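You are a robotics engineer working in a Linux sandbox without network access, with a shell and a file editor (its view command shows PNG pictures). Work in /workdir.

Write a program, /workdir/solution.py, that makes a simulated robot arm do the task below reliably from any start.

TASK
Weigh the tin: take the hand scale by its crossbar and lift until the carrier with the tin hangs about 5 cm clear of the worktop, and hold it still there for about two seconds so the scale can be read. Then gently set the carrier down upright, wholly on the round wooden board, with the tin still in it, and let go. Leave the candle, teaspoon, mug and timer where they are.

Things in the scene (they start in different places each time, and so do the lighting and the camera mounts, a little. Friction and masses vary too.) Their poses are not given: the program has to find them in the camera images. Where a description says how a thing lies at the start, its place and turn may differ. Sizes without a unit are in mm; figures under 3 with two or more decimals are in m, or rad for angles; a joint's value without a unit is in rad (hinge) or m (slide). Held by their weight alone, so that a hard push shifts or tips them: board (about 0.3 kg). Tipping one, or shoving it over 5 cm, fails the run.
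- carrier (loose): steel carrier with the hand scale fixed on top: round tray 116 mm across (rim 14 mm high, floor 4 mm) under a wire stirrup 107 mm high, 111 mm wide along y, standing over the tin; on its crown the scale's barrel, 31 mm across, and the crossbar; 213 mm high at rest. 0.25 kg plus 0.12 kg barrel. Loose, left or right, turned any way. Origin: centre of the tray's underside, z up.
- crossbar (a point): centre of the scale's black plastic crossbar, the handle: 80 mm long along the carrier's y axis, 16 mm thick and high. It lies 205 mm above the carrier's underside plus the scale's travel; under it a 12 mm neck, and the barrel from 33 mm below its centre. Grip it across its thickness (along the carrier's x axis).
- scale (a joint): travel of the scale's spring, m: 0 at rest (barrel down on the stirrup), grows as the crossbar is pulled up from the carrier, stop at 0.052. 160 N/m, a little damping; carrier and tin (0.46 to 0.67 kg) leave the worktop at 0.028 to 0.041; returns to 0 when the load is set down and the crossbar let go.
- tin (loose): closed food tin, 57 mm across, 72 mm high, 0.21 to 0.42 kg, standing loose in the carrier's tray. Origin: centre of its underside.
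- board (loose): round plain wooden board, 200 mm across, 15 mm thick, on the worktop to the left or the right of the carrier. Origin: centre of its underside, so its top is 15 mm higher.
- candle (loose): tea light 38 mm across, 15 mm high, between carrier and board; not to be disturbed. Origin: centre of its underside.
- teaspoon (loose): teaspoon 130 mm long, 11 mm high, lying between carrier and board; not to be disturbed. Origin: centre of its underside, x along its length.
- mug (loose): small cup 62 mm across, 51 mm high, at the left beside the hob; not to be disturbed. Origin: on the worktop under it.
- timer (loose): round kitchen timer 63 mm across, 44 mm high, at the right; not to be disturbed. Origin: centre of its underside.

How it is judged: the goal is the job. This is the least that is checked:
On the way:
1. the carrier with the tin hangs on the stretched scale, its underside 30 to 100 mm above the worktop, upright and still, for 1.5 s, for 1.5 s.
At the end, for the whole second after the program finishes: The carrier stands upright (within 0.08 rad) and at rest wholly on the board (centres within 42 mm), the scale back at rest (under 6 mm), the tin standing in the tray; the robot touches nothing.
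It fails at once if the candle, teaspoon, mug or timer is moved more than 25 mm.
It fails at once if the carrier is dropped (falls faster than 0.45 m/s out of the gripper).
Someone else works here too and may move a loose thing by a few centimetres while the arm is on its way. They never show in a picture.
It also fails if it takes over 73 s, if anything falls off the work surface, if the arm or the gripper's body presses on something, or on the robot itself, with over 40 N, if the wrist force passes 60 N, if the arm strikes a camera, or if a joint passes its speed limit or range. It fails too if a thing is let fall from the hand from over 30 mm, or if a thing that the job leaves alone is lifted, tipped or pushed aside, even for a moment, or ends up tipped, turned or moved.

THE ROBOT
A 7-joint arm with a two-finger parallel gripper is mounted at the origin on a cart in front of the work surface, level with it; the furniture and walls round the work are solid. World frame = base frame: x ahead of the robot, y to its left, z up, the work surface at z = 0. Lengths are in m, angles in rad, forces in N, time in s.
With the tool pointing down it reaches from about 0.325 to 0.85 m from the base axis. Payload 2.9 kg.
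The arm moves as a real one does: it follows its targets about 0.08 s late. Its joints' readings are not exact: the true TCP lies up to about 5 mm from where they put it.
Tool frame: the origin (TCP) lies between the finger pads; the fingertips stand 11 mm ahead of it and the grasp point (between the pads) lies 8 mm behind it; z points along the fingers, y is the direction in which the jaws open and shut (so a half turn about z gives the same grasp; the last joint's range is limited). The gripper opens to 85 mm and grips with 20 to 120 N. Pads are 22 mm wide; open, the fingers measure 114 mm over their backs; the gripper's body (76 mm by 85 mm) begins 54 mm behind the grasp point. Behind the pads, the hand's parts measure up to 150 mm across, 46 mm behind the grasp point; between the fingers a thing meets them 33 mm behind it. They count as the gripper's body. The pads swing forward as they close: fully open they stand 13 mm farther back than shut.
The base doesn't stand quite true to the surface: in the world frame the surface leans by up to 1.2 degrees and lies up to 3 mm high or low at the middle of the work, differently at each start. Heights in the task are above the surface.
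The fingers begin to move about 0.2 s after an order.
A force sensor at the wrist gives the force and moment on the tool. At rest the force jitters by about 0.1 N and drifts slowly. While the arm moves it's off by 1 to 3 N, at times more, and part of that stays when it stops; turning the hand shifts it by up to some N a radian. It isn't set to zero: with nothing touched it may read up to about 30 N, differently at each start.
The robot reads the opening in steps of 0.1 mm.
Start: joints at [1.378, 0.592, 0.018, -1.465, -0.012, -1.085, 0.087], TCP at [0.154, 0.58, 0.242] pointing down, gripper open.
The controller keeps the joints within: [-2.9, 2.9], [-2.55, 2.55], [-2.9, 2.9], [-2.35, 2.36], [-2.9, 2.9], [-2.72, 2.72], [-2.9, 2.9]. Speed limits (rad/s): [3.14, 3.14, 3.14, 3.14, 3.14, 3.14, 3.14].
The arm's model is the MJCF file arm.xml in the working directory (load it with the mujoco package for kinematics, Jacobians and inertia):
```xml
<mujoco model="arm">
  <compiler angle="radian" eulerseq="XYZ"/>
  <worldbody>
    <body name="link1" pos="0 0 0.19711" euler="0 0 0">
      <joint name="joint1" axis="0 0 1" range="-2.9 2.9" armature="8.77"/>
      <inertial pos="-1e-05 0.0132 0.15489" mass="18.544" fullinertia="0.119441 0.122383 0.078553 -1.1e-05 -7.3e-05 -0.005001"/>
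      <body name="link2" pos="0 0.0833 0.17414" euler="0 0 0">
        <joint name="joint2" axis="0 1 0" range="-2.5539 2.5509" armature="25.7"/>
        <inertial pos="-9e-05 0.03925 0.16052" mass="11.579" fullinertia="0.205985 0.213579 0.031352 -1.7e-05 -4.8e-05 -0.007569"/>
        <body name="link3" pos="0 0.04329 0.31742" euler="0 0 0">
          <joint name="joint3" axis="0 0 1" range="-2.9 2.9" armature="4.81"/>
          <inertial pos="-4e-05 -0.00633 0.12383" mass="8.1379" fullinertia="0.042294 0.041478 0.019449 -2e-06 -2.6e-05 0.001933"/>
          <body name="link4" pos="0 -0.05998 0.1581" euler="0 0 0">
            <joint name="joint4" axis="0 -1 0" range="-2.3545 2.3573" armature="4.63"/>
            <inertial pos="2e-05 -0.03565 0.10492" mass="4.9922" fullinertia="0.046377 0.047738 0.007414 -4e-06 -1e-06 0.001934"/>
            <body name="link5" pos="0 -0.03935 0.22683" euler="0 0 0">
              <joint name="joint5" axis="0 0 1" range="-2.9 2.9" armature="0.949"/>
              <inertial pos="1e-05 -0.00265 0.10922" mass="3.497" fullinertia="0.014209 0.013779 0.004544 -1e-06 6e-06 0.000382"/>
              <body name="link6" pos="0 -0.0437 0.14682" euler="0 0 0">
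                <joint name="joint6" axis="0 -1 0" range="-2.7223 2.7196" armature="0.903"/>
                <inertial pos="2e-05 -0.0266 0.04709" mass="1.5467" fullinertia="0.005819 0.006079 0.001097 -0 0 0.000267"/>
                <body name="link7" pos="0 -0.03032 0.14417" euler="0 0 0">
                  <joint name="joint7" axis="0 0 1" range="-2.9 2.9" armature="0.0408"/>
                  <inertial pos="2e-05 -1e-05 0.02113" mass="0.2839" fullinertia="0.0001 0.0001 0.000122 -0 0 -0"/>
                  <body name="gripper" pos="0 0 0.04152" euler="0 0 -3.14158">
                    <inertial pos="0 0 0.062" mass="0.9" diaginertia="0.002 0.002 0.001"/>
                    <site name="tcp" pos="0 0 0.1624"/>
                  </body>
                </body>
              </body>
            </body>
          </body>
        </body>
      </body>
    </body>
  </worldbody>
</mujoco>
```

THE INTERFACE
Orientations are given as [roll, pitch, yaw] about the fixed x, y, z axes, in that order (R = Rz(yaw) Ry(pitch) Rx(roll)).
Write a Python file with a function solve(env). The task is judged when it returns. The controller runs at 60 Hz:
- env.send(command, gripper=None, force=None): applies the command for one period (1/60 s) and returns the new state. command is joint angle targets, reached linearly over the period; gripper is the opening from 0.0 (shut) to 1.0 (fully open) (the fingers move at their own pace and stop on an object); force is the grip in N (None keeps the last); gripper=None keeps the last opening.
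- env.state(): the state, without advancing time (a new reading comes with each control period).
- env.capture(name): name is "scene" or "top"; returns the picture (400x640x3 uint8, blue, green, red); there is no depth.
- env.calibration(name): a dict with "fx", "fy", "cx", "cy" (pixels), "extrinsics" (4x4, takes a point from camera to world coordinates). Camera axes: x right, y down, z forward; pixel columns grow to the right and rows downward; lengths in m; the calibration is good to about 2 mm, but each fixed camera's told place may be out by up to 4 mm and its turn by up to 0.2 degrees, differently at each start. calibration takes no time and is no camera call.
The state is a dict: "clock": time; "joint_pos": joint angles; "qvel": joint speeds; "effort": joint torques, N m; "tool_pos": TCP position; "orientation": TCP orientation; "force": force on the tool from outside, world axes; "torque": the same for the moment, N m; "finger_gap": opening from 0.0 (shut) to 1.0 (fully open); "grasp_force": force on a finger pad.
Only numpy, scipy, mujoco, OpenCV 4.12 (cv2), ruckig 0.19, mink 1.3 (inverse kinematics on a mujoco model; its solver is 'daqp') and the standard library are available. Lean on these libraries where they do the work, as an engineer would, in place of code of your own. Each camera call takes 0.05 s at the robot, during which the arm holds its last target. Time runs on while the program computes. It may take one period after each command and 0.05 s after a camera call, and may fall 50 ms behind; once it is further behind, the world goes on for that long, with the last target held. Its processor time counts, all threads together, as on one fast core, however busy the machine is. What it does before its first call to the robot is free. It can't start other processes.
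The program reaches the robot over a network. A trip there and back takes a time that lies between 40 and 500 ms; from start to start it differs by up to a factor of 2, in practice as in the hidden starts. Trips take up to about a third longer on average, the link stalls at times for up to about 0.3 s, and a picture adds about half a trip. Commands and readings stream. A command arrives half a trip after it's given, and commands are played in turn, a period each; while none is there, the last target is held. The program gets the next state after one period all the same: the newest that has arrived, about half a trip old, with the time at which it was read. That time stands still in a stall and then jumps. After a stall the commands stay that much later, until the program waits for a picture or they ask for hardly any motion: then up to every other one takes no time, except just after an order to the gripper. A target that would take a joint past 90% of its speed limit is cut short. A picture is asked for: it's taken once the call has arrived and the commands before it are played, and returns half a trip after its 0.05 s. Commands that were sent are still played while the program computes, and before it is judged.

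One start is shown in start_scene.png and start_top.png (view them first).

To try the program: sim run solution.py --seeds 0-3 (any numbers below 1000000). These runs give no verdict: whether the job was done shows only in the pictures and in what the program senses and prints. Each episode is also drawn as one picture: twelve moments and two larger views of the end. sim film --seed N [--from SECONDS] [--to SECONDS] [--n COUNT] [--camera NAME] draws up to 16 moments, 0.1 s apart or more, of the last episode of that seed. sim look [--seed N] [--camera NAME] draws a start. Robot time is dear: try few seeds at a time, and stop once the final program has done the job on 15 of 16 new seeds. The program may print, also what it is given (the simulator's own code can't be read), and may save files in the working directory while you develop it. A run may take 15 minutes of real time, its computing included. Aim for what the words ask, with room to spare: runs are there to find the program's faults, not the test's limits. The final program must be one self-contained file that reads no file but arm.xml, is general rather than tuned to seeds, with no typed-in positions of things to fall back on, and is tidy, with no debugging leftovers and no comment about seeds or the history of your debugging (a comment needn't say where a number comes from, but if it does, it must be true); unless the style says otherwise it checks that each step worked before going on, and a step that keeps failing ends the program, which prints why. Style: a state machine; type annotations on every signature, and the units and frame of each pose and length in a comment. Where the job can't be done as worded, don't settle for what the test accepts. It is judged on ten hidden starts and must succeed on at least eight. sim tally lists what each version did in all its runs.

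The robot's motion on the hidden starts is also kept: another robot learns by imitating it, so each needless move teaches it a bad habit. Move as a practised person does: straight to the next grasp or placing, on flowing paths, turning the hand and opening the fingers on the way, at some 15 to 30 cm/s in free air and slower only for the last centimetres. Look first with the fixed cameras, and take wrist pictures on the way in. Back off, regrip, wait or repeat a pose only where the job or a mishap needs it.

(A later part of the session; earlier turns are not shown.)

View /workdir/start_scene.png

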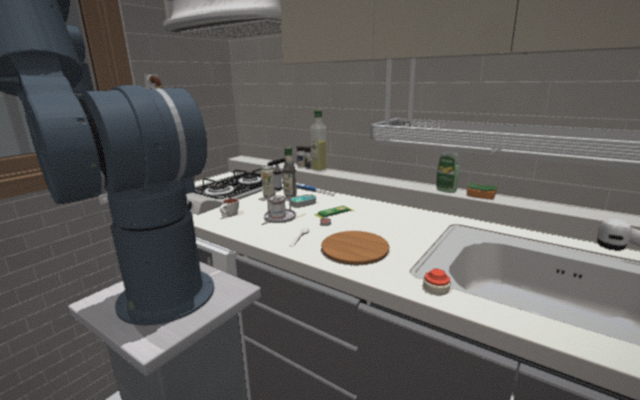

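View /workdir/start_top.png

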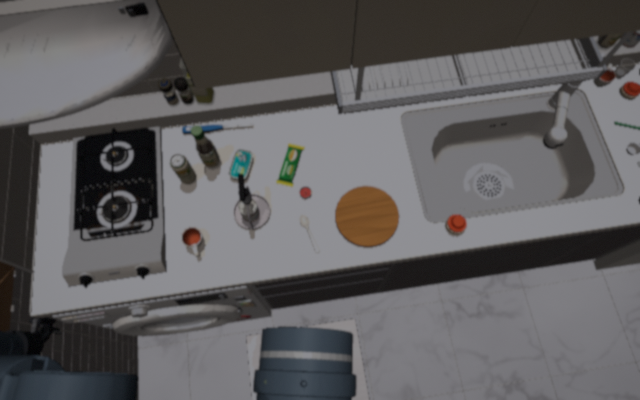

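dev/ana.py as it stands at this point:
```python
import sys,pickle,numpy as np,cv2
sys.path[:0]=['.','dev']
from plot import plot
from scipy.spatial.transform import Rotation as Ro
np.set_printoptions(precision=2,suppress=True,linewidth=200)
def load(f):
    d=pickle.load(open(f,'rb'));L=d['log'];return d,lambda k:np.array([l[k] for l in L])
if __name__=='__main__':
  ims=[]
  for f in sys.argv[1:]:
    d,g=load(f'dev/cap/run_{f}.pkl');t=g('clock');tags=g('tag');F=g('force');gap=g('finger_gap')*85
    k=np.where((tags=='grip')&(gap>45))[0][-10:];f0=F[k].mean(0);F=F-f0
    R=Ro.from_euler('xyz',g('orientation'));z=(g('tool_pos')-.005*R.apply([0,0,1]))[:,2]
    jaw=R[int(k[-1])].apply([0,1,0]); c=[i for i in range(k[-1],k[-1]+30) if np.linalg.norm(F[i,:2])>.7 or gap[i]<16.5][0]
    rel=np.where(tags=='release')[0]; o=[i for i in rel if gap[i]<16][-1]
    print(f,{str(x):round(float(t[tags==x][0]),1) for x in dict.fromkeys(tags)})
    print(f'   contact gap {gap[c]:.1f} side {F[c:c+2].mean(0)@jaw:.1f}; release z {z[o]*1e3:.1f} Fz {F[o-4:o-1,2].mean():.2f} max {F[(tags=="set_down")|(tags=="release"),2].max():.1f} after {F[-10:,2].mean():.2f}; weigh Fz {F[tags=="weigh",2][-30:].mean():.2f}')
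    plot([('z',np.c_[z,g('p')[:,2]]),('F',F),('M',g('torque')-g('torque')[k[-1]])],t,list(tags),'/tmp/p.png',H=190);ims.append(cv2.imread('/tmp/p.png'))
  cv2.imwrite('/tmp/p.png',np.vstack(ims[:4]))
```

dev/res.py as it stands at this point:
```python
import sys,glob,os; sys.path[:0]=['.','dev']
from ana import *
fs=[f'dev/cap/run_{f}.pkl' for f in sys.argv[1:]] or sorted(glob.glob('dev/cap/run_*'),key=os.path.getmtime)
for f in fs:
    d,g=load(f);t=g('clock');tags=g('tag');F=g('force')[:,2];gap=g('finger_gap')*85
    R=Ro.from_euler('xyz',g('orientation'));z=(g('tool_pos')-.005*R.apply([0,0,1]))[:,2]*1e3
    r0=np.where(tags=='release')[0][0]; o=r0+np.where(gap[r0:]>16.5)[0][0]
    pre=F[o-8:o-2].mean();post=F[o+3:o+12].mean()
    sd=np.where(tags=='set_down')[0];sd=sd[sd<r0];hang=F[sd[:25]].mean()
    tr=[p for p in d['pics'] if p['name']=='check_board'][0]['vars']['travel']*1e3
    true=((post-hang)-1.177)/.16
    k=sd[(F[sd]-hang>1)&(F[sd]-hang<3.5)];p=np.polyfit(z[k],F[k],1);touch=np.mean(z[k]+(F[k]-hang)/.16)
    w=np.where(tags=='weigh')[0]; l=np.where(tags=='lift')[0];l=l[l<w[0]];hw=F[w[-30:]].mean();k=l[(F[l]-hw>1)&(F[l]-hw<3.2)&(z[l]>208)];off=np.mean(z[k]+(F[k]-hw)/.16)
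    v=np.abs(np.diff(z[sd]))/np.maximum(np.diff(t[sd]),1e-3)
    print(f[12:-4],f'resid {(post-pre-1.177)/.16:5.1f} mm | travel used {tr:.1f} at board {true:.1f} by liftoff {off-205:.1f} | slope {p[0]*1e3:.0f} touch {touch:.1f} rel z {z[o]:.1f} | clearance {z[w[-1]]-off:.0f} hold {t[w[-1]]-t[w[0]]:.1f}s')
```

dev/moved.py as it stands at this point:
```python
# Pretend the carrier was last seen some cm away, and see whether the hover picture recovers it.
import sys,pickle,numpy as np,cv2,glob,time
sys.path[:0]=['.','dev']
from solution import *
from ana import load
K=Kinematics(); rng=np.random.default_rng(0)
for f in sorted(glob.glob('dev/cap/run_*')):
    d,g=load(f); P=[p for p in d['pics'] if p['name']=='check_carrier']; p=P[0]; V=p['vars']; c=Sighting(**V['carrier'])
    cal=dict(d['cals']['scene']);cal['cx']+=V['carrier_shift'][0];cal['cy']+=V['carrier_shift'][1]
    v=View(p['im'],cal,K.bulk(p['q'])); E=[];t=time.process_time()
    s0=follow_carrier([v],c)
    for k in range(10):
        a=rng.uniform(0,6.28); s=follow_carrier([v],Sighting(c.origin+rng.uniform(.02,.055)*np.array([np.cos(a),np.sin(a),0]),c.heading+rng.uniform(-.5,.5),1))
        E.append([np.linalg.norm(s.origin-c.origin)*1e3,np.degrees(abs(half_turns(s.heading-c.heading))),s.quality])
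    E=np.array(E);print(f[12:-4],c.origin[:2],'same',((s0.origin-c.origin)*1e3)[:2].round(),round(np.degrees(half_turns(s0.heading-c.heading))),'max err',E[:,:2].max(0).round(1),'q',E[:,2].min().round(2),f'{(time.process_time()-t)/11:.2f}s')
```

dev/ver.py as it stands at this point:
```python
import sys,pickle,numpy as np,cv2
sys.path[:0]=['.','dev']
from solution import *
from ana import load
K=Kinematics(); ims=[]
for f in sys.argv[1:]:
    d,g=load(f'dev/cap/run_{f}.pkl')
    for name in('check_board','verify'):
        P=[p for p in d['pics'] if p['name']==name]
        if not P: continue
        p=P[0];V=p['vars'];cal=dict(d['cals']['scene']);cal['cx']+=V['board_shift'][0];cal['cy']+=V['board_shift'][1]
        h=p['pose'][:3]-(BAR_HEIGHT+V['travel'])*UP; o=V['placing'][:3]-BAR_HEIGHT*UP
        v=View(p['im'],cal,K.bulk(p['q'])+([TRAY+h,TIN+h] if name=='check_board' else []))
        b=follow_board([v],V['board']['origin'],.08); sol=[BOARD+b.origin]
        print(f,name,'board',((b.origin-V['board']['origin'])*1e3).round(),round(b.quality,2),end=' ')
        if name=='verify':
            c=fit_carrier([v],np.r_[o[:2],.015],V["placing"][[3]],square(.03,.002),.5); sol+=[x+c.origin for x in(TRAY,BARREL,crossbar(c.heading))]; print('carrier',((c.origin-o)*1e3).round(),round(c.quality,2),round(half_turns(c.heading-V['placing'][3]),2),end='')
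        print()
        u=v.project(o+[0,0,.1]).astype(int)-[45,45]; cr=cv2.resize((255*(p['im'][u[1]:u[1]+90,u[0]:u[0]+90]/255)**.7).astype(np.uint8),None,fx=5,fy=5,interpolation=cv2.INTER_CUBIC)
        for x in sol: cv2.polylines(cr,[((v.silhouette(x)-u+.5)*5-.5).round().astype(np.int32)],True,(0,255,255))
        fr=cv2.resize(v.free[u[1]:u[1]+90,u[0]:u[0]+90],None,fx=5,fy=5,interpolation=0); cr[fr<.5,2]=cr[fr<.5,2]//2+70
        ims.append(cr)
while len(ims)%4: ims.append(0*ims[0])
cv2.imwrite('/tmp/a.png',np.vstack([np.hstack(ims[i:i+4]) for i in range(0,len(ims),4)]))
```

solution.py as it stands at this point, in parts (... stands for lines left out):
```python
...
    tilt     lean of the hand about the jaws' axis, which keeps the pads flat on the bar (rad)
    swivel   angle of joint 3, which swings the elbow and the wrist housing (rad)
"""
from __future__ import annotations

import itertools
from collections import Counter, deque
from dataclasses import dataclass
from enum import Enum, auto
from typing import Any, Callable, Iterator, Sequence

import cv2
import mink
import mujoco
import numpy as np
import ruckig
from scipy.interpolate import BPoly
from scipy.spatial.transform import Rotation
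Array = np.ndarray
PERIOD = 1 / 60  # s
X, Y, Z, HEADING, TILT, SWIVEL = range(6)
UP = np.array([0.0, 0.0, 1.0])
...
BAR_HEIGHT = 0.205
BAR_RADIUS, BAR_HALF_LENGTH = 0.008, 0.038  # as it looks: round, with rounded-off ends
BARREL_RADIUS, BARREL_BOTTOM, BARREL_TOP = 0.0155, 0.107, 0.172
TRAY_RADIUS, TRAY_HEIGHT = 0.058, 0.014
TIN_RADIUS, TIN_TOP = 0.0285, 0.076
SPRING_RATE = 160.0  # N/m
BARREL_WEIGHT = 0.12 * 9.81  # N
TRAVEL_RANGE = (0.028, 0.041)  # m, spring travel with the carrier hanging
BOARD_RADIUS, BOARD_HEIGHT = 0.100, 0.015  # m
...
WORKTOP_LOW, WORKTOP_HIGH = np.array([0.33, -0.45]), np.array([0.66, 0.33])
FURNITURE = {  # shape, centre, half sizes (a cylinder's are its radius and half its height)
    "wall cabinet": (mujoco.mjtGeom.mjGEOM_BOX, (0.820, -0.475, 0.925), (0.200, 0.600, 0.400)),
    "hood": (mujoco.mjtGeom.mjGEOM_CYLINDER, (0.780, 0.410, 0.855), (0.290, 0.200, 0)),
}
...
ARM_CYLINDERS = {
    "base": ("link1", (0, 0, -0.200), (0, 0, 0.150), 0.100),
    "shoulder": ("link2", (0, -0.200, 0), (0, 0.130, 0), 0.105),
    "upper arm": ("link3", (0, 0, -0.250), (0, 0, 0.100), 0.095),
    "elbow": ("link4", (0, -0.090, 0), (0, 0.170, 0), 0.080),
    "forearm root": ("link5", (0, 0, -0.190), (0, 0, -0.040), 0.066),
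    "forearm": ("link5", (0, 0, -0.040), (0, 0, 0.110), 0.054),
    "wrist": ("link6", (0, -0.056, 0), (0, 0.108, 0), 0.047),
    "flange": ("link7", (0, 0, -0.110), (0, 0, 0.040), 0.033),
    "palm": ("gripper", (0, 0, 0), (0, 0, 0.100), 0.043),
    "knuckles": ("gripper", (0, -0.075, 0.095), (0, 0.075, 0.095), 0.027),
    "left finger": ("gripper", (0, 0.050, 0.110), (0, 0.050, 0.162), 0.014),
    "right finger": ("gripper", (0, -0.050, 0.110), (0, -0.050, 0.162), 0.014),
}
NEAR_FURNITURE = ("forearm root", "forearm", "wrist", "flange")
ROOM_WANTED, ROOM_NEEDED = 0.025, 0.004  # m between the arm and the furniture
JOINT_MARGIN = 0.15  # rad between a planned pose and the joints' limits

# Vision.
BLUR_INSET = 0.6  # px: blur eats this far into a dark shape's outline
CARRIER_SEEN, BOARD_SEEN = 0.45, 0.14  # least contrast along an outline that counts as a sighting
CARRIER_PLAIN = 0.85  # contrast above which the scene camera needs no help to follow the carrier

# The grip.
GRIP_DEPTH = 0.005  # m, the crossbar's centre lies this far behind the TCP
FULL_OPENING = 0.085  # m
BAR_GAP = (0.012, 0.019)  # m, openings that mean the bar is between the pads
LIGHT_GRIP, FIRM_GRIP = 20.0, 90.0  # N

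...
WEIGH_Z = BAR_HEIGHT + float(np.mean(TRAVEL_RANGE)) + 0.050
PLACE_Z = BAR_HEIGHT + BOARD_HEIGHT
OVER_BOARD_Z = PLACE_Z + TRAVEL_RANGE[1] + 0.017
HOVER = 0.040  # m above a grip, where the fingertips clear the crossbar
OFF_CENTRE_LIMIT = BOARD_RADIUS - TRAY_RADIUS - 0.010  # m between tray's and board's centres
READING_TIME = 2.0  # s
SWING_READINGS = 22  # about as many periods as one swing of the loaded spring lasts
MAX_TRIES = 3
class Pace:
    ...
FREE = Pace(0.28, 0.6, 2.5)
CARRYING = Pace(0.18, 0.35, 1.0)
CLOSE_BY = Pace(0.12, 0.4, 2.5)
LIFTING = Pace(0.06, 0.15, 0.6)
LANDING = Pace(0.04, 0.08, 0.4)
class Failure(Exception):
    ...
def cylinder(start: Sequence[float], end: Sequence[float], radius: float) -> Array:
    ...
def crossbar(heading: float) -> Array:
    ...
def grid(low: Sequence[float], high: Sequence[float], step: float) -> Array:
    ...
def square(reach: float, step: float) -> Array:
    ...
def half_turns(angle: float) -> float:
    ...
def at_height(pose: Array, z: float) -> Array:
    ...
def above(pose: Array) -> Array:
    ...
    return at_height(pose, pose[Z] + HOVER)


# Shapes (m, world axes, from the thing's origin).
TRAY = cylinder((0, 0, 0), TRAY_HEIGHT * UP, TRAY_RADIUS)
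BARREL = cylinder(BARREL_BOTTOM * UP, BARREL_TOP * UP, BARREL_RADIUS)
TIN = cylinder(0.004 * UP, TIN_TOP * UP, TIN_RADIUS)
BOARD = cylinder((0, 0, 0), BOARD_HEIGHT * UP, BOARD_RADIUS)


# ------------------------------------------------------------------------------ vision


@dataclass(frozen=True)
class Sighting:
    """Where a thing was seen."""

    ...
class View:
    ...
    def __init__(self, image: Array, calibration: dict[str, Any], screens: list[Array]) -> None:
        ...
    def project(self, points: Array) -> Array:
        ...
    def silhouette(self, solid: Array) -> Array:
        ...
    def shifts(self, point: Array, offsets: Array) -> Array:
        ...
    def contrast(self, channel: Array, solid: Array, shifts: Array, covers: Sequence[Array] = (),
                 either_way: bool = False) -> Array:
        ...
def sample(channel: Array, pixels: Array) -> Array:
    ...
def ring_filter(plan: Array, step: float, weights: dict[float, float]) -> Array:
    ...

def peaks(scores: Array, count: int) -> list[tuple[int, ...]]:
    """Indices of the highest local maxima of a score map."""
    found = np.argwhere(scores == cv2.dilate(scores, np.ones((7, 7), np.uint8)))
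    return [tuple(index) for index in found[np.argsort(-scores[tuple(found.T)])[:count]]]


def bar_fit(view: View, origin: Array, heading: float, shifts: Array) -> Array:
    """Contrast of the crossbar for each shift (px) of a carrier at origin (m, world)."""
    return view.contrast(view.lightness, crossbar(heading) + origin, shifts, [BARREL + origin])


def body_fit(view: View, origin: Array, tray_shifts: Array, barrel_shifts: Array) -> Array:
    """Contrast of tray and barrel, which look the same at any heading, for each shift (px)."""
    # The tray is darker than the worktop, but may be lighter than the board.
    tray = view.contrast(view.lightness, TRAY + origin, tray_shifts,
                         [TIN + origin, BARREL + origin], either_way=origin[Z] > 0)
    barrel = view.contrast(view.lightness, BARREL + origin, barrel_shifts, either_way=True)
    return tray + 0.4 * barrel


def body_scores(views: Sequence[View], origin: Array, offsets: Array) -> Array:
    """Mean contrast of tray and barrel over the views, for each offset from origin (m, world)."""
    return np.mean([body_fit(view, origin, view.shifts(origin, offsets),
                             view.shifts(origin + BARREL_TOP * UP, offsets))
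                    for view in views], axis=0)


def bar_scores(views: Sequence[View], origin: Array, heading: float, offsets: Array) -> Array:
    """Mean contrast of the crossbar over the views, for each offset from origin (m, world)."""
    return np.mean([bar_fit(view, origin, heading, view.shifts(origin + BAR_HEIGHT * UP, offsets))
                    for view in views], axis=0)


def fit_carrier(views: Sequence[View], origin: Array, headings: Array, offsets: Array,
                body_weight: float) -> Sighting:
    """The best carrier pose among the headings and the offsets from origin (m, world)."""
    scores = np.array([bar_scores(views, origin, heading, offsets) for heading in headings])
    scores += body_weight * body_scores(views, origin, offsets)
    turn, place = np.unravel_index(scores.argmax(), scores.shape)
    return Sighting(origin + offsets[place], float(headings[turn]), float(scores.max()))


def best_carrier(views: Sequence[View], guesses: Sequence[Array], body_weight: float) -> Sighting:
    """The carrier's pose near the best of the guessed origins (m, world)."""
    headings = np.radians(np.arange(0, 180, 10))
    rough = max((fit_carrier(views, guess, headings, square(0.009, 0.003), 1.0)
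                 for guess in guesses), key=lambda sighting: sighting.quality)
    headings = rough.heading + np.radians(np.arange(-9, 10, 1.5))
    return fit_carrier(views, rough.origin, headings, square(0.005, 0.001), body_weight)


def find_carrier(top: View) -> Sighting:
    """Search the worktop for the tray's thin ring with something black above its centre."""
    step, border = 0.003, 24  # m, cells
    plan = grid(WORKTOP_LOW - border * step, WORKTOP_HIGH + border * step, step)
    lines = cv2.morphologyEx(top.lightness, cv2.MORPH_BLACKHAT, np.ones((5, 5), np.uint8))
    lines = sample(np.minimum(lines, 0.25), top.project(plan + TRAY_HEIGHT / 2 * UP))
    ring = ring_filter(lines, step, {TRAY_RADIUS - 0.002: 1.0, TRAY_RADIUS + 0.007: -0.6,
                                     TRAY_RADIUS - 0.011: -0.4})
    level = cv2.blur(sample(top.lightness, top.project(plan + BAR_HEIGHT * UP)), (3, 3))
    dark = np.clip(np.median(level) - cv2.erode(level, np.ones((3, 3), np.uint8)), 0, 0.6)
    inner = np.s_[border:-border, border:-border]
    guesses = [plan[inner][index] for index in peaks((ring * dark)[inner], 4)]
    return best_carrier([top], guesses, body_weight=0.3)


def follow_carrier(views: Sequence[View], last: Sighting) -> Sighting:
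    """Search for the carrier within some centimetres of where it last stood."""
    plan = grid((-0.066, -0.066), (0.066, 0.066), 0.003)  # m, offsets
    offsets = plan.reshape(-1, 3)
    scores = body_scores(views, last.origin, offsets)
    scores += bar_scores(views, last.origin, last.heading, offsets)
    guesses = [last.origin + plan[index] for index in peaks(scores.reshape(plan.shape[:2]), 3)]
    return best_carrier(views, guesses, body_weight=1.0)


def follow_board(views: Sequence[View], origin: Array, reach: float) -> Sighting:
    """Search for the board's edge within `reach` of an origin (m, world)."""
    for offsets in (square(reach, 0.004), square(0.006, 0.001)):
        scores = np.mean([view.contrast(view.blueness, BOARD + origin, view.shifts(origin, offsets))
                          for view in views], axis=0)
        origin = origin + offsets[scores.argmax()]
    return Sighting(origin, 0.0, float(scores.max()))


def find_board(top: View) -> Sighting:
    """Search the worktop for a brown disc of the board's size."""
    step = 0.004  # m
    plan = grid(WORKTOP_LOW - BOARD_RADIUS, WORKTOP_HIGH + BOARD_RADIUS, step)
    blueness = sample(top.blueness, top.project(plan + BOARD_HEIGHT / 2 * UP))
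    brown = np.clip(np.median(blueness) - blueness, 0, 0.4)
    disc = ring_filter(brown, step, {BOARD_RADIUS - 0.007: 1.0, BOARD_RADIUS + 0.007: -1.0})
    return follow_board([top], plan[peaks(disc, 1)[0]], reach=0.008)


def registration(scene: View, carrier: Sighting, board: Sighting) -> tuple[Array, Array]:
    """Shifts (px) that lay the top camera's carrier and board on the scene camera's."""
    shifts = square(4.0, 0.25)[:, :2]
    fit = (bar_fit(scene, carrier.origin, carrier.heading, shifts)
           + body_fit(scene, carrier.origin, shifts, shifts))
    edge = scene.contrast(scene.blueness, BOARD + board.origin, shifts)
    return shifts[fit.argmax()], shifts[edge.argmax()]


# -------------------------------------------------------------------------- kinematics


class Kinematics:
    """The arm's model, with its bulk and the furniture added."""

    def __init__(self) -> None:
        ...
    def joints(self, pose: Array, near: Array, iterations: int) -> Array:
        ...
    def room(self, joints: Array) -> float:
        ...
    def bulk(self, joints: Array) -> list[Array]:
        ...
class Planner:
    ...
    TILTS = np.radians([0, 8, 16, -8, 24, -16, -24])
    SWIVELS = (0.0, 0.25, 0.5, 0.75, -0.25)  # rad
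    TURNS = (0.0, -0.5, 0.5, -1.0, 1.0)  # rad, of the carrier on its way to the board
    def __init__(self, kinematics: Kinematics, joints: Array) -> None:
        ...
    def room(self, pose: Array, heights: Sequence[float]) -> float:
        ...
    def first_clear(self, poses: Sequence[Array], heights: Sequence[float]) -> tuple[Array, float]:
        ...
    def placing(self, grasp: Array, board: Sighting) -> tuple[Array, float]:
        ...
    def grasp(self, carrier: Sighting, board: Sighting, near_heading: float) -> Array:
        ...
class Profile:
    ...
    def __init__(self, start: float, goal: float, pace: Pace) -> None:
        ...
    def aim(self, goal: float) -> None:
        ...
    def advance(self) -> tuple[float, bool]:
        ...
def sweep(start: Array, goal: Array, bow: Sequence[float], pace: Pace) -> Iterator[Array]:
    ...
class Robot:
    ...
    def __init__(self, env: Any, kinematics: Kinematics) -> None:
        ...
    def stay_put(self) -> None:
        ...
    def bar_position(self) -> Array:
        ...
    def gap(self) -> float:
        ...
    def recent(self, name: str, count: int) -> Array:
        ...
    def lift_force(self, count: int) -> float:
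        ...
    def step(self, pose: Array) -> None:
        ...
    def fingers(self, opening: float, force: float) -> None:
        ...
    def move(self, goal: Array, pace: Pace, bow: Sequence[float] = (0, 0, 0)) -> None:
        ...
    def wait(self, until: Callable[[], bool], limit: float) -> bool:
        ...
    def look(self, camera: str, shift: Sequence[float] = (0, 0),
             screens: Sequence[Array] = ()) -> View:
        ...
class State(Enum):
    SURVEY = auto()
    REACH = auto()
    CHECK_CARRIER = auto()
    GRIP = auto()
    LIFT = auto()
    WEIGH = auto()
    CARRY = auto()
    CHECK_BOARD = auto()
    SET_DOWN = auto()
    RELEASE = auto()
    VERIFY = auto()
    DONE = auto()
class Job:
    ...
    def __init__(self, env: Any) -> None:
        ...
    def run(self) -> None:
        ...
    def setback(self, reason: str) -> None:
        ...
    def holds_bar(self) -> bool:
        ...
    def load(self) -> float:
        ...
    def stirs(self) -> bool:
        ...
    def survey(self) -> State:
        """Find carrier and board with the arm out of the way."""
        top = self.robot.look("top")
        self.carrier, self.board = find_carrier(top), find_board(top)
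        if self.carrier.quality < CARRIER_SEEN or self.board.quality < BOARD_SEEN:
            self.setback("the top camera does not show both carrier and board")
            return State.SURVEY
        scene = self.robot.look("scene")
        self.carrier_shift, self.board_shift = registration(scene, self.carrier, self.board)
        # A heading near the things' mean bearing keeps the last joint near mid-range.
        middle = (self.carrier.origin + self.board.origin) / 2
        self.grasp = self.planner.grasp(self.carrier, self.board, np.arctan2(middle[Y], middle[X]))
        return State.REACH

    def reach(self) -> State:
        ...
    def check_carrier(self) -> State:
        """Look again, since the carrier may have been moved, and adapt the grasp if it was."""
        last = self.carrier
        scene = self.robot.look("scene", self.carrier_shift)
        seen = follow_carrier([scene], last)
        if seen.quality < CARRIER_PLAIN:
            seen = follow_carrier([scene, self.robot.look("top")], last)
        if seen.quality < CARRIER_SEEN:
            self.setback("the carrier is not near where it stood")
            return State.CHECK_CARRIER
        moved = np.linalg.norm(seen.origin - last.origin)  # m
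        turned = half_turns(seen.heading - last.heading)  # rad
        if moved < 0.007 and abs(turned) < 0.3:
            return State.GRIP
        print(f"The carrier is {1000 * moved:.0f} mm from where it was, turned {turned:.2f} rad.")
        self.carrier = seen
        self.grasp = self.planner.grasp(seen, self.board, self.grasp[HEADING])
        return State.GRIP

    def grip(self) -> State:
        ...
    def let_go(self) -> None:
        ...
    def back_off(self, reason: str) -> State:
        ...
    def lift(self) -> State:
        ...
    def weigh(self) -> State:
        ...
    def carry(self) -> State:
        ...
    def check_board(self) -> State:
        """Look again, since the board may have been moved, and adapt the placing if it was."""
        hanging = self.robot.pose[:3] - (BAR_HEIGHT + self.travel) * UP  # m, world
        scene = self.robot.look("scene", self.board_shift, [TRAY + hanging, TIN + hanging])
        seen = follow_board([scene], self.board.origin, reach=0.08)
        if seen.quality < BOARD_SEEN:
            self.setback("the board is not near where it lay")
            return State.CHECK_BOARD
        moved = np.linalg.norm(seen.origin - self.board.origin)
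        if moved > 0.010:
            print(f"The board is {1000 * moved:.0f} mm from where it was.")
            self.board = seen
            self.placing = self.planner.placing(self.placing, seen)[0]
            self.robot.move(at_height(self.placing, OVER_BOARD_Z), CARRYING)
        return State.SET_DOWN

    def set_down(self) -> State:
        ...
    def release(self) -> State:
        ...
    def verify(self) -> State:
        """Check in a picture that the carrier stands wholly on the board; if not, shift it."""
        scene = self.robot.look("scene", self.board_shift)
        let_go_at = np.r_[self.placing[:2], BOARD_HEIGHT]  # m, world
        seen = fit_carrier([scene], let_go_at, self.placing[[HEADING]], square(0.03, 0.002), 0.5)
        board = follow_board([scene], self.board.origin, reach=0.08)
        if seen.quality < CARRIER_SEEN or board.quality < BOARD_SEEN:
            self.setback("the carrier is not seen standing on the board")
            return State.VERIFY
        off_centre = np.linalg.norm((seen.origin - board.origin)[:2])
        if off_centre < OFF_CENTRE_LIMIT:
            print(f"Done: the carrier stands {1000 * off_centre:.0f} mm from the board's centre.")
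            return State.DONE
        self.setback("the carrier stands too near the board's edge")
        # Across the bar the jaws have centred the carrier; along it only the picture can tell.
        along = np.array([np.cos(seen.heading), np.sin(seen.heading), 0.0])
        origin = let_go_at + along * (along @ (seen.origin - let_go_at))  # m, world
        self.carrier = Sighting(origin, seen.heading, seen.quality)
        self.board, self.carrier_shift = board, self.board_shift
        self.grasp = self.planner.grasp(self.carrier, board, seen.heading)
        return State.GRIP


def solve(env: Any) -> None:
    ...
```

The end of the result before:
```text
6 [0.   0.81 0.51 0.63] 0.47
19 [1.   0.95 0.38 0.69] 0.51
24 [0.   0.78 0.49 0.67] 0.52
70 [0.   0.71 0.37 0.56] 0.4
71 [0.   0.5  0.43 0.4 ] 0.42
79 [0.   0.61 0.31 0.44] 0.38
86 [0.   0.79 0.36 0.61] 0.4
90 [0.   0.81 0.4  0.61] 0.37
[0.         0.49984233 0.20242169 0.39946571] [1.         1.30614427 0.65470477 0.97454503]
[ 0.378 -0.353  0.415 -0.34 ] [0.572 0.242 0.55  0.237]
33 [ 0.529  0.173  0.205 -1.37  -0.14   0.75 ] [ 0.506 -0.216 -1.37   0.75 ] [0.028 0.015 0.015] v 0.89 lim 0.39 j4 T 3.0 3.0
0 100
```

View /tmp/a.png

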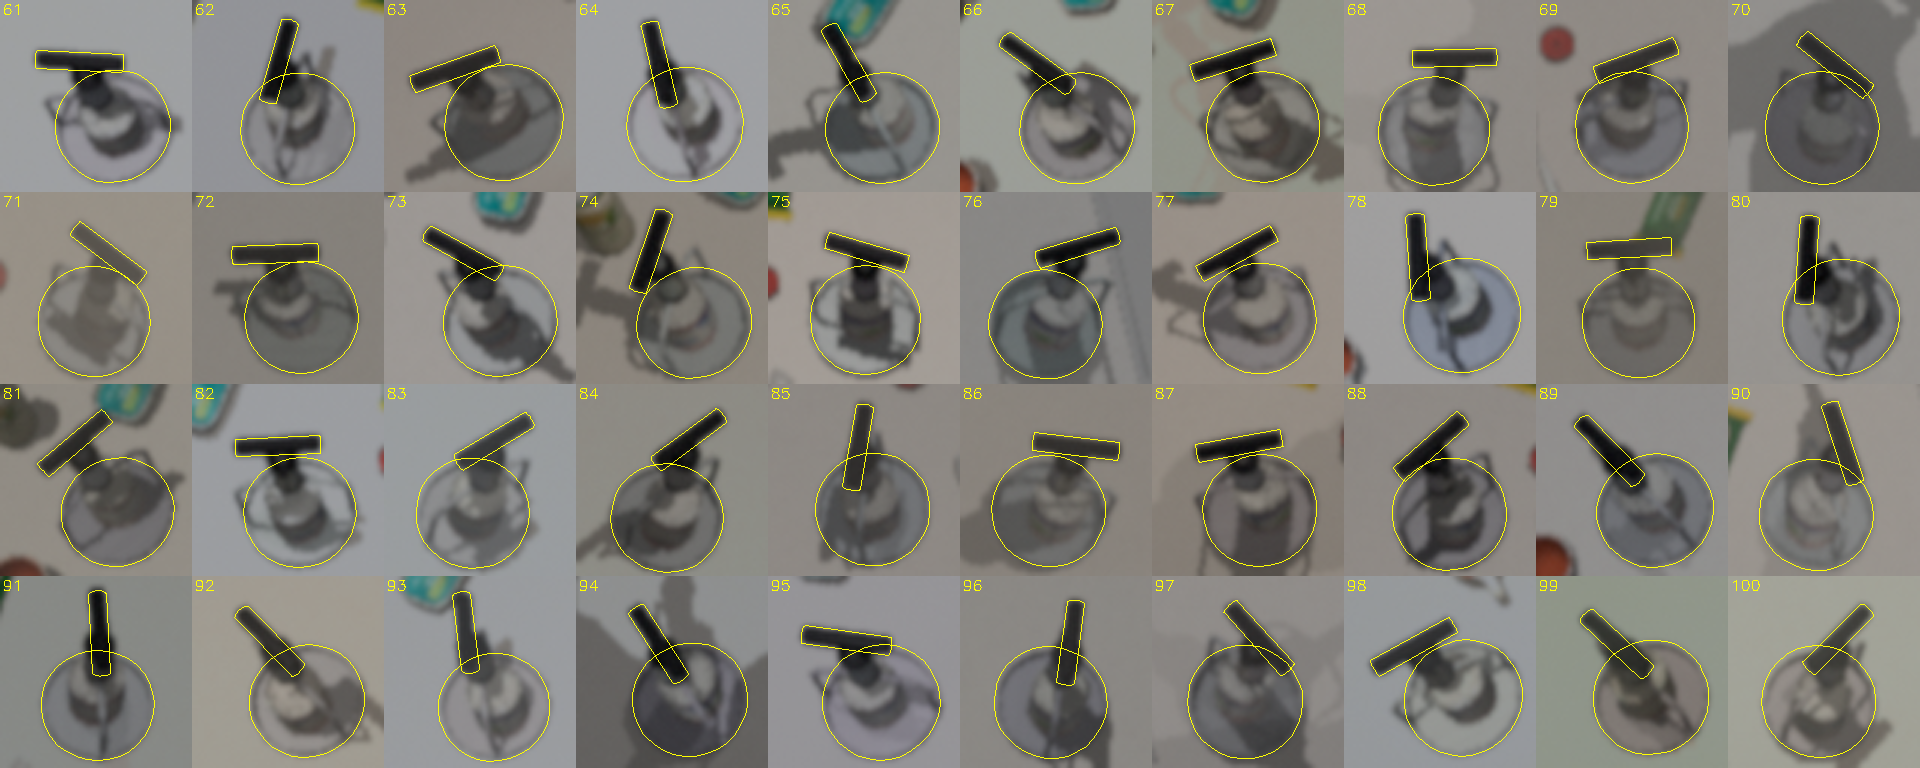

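```bash
cd /workdir; python - <<'E'
exec(open('dev/ed.py').read())
between('def best_carrier(','def find_carrier(','''def rough_carrier(view: View, guess: Array) -> Sighting:
    """The carrier's pose, at any heading, near a guessed origin (m, world)."""
    return fit_carrier([view], guess, np.radians(np.arange(0, 180, 10)), square(0.009, 0.003), 1.0)


def fine_carrier(view: View, rough: Sighting, body_weight: float) -> Sighting:
    """A rough pose refined to a millimetre."""
    headings = rough.heading + np.radians(np.arange(-9, 10, 1.5))
    return fit_carrier([view], rough.origin, headings, square(0.005, 0.001), body_weight)


def register_carrier(scene: View, carrier: Sighting) -> tuple[Array, float]:
    """The shift (px) that lays the top camera's carrier on the scene camera's, and the contrast."""
    scores = (bar_fit(scene, carrier.origin, carrier.heading, CAMERA_SHIFTS)
              + body_fit(scene, carrier.origin, CAMERA_SHIFTS, CAMERA_SHIFTS))
    return CAMERA_SHIFTS[scores.argmax()], float(scores.max())


''')
between('def registration(','# -------------------------------------------------------------------------- kinematics','''def register_board(scene: View, board: Sighting) -> Array:
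    """The shift (px) that lays the top camera's board on the scene camera's."""
    scores = scene.contrast(scene.blueness, BOARD + board.origin, CAMERA_SHIFTS)
    return CAMERA_SHIFTS[scores.argmax()]


''')
rep('''def find_carrier(top: View) -> Sighting:
    """Search the worktop for the tray's thin ring with something black above its centre."""''','''def find_carrier(top: View, scene: View) -> Sighting:
    """Search the worktop for the tray's thin ring with something black above its centre.

    The top camera proposes places and measures the pose; both cameras choose among the places.
    """''')
rep('''    guesses = [plan[inner][index] for index in peaks((ring * dark)[inner], 4)]
    return best_carrier([top], guesses, body_weight=0.3)
''','''    places = [rough_carrier(top, plan[inner][index]) for index in peaks((ring * dark)[inner], 5)]
    best = max(places, key=lambda place: place.quality + register_carrier(scene, place)[1])
    seen = fine_carrier(top, best, body_weight=0.3)
    return replace(seen, quality=(seen.quality + register_carrier(scene, seen)[1]) / 2)
''')
rep('''    guesses = [last.origin + plan[index] for index in peaks(scores.reshape(plan.shape[:2]), 3)]
    return best_carrier(views, guesses, body_weight=1.0)
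''','''    places = [rough_carrier(view, last.origin + plan[index])
              for index in peaks(scores.reshape(plan.shape[:2]), 3)]
    return fine_carrier(view, max(places, key=lambda place: place.quality), body_weight=1.0)
''')
rep('from dataclasses import dataclass','from dataclasses import dataclass, replace')
rep('''BOARD = cylinder((0, 0, 0), BOARD_HEIGHT * UP, BOARD_RADIUS)
''','''BOARD = cylinder((0, 0, 0), BOARD_HEIGHT * UP, BOARD_RADIUS)

CAMERA_SHIFTS = square(4.5, 0.25)[:, :2]  # px: ways in which the two cameras may disagree
''')
between('''        top = self.robot.look("top")''','''        # A heading near''','''        top, scene = self.robot.look("top"), self.robot.look("scene")
        self.carrier, self.board = find_carrier(top, scene), find_board(top)
        if self.carrier.quality < CARRIER_SEEN or self.board.quality < BOARD_SEEN:
            self.setback("the cameras do not show both carrier and board")
            return State.SURVEY
        self.carrier_shift = register_carrier(scene, self.carrier)[0]
        self.board_shift = register_board(scene, self.board)
''')
# one view at a time
between('def bar_fit(','def rough_carrier(','''def bar_fit(view: View, origin: Array, heading: float, shifts: Array) -> Array:
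    """Contrast of the crossbar for each shift (px) of a carrier at origin (m, world)."""
    return view.contrast(view.lightness, crossbar(heading) + origin, shifts, [BARREL + origin])


def body_fit(view: View, origin: Array, tray_shifts: Array, barrel_shifts: Array) -> Array:
    """Contrast of tray and barrel for each shift (px) of a carrier at origin (m, world)."""
    # The tray is darker than the worktop, but may be lighter than the board.
    tray = view.contrast(view.lightness, TRAY + origin, tray_shifts,
                         [TIN + origin, BARREL + origin], either_way=origin[Z] > 0)
    barrel = view.contrast(view.lightness, BARREL + origin, barrel_shifts, either_way=True)
    return tray + 0.4 * barrel


def carrier_scores(view: View, origin: Array, headings: Sequence[float], offsets: Array,
                   body_weight: float) -> Array:
    """The carrier's contrast by heading (rad) and by offset from origin (m, world)."""
    tray, barrel, bar = (view.shifts(origin + height * UP, offsets)
                         for height in (0.0, BARREL_TOP, BAR_HEIGHT))
    bars = np.array([bar_fit(view, origin, heading, bar) for heading in headings])
    return bars + body_weight * body_fit(view, origin, tray, barrel)


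def fit_carrier(view: View, origin: Array, headings: Sequence[float], offsets: Array,
                body_weight: float) -> Sighting:
    """The best carrier pose among the headings (rad) and the offsets from origin (m, world)."""
    scores = carrier_scores(view, origin, headings, offsets, body_weight)
    turn, place = np.unravel_index(scores.argmax(), scores.shape)
    return Sighting(origin + offsets[place], float(headings[turn]), float(scores.max()))


''')
s=s.replace('fit_carrier([view],','fit_carrier(view,').replace('fit_carrier([scene], let_go_at, self.placing[[HEADING]]','fit_carrier(scene, let_go_at, [self.placing[HEADING]]')
rep('def follow_carrier(views: Sequence[View],','def follow_carrier(view: View,')
rep('''    offsets = plan.reshape(-1, 3)
    scores = body_scores(views, last.origin, offsets)
    scores += bar_scores(views, last.origin, last.heading, offsets)
''','''    scores = carrier_scores(view, last.origin, [last.heading], plan.reshape(-1, 3), 1.0)
''')
rep('def follow_board(views: Sequence[View],','def follow_board(view: View,')
rep('''        scores = np.mean([view.contrast(view.blueness, BOARD + origin, view.shifts(origin, offsets))
                          for view in views], axis=0)
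''','''        scores = view.contrast(view.blueness, BOARD + origin, view.shifts(origin, offsets))
''')
s=s.replace('follow_board([top]','follow_board(top').replace('follow_board([scene]','follow_board(scene')
rep('''        scene = self.robot.look("scene", self.carrier_shift)
        seen = follow_carrier([scene], last)
        if seen.quality < CARRIER_PLAIN:
            seen = follow_carrier([scene, self.robot.look("top")], last)
''','''        seen = follow_carrier(self.robot.look("scene", self.carrier_shift), last)
''')
rep('CARRIER_PLAIN = 0.85  # contrast above which the scene camera needs no help to follow the carrier\n','')
rep('CARRIER_SEEN, BOARD_SEEN = 0.45, 0.14 ','CARRIER_SEEN, BOARD_SEEN = 0.5, 0.14 ')
save()
E
sed -i 's/follow_carrier(\[v\]/follow_carrier(v/g; s/follow_board(\[v\]/follow_board(v/; s/fit_carrier(\[v\]/fit_carrier(v/' dev/ver.py dev/hov.py dev/moved.py
cat solution.py dev/wrap.py > dev/logged.py; sim run dev/logged.py --seeds 70-71; cat > dev/vote.py <<'E'
import sys,glob,time; sys.path[:0]=['.','dev']
import solution as S
from solution import *
from ana import load
K=Kinematics(); rc=S.rough_carrier; rec=[]
S.rough_carrier=lambda v,g:(rec.append(rc(v,g)),rec[-1])[1]
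for f in sorted(glob.glob('dev/cap/run_*')):
    d,g=load(f); t,s=[View(p['im'],d['cals'][p['cam']],K.bulk(p['q'])) for p in d['pics'][:2]]; rec.clear(); t0=time.process_time(); c=find_carrier(t,s); t0=time.process_time()-t0
    print(f[12:-4],round(c.quality,2),register_carrier(s,c)[0],register_board(s,find_board(t)),sorted([round(r.quality+register_carrier(s,r)[1],2) for r in rec])[::-1],f'{t0:.2f}s')
E
python dev/vote.py; python dev/res.py | tail -4
```

```text
seed 70: ran (28.49 s, 0.22 s of it while the program computed)
  peaks (forces smoothed over 0.04 s; joint_speed as a share of its limit): {'wrist_N': 11.25, 'joint_speed': 0.24}; upsets: ['board was moved 34 mm at 16.0 s']
  printed:
    The scale hung still for 2 s, stretched by about 38 mm.
    Trying again: the carrier stands too near the board's edge.
    Done: the carrier stands 1 mm from the board's centre.
    dev/cap/run_51756.pkl [0.56  0.198 0.22  0.646 0.279 0.   ]
seed 71: ran (20.17 s, 0.1 s of it while the program computed)
  peaks (forces smoothed over 0.04 s; joint_speed as a share of its limit): {'wrist_N': 6.63, 'joint_speed': 0.21}; upsets: ['board was moved 26 mm at 2.8 s']
  printed:
    The scale hung still for 2 s, stretched by about 33 mm.
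    The board is 26 mm from where it was.
    Done: the carrier stands 5 mm from the board's centre.
    dev/cap/run_41363.pkl [ 0.45  -0.204  0.205  0.777  0.     0.   ]
seed 70 drawn, picture: /workdir/pics/film_20_70.png
seed 71 drawn, picture: /workdir/pics/film_20_71.png
2 run
18914 1.03 [ 0.25 -0.25] [-0.75 -2.  ] [2.32, 0.8, 0.67, 0.54, 0.51] 0.19s
26328 1.04 [-0.5  -2.25] [-1.25 -0.5 ] [2.38, 0.64, 0.54, 0.5, 0.39] 0.19s
33177 1.0 [-0.25 -1.  ] [ 0.5  -0.75] [2.19, 1.59, 1.54, 0.56, 0.54] 0.20s
36273 1.13 [ 0.  -0.5] [-0.75 -2.25] [2.51, 1.49, 0.9, 0.78, 0.72] 0.19s
40433 1.12 [1.5  0.25] [ 2.25 -0.75] [2.55, 0.85, 0.74, 0.71, 0.65] 0.19s
41363 0.9 [ 2.5 -1. ] [ 2.   -0.25] [1.94, 0.57, 0.45, 0.42, 0.37] 0.20s
51756 0.87 [0.75 0.75] [ 0.  -1.5] [1.81, 1.4, 1.35, 1.35, 0.4] 0.21s
54113 1.07 [ 0.  -0.5] [-0.5   1.25] [2.41, 0.81, 0.66, 0.58, 0.45] 0.19s
56773 0.99 [1.25 0.75] [1.25 0.25] [2.26, 0.75, 0.6, 0.53, 0.4] 0.19s
57033 1.12 [-0.5  0.5] [-1.5   0.25] [2.43, 1.61, 0.89, 0.79, 0.71] 0.19s
62612 0.95 [-0.5 -0.5] [0.25 1.  ] [2.09, 1.28, 1.09, 0.66, 0.52] 0.19s
66883 1.15 [-0.5  -1.25] [0.5 0. ] [2.54, 0.81, 0.81, 0.73, 0.64] 0.18s
66985 0.9 [-1.75 -1.25] [-1.  -1.5] [1.92, 0.74, 0.67, 0.66, 0.64] 0.20s
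67319 1.01 [-0.25  0.75] [0.25 2.  ] [2.15, 1.63, 0.59, 0.45, 0.42] 0.20s
67860 1.14 [-1.5   1.25] [-1.75 -0.75] [2.54, 0.83, 0.79, 0.73, 0.45] 0.20s
67319 resid   4.4 mm | travel used 37.3 at board 38.1 by liftoff 34.8 | slope -46 touch 257.8 rel z 219.6 | clearance 50 hold 2.0s
18914 resid   2.7 mm | travel used 31.1 at board 30.1 by liftoff 30.2 | slope -142 touch 254.0 rel z 224.8 | clearance 54 hold 2.1s
41363 resid   7.1 mm | travel used 32.6 at board 40.3 by liftoff 30.0 | slope -156 touch 253.3 rel z 222.2 | clearance 54 hold 2.5s
51756 resid   2.2 mm | travel used 37.7 at board 36.4 by liftoff 36.7 | slope -143 touch 264.8 rel z 228.1 | clearance 48 hold 2.2s
```

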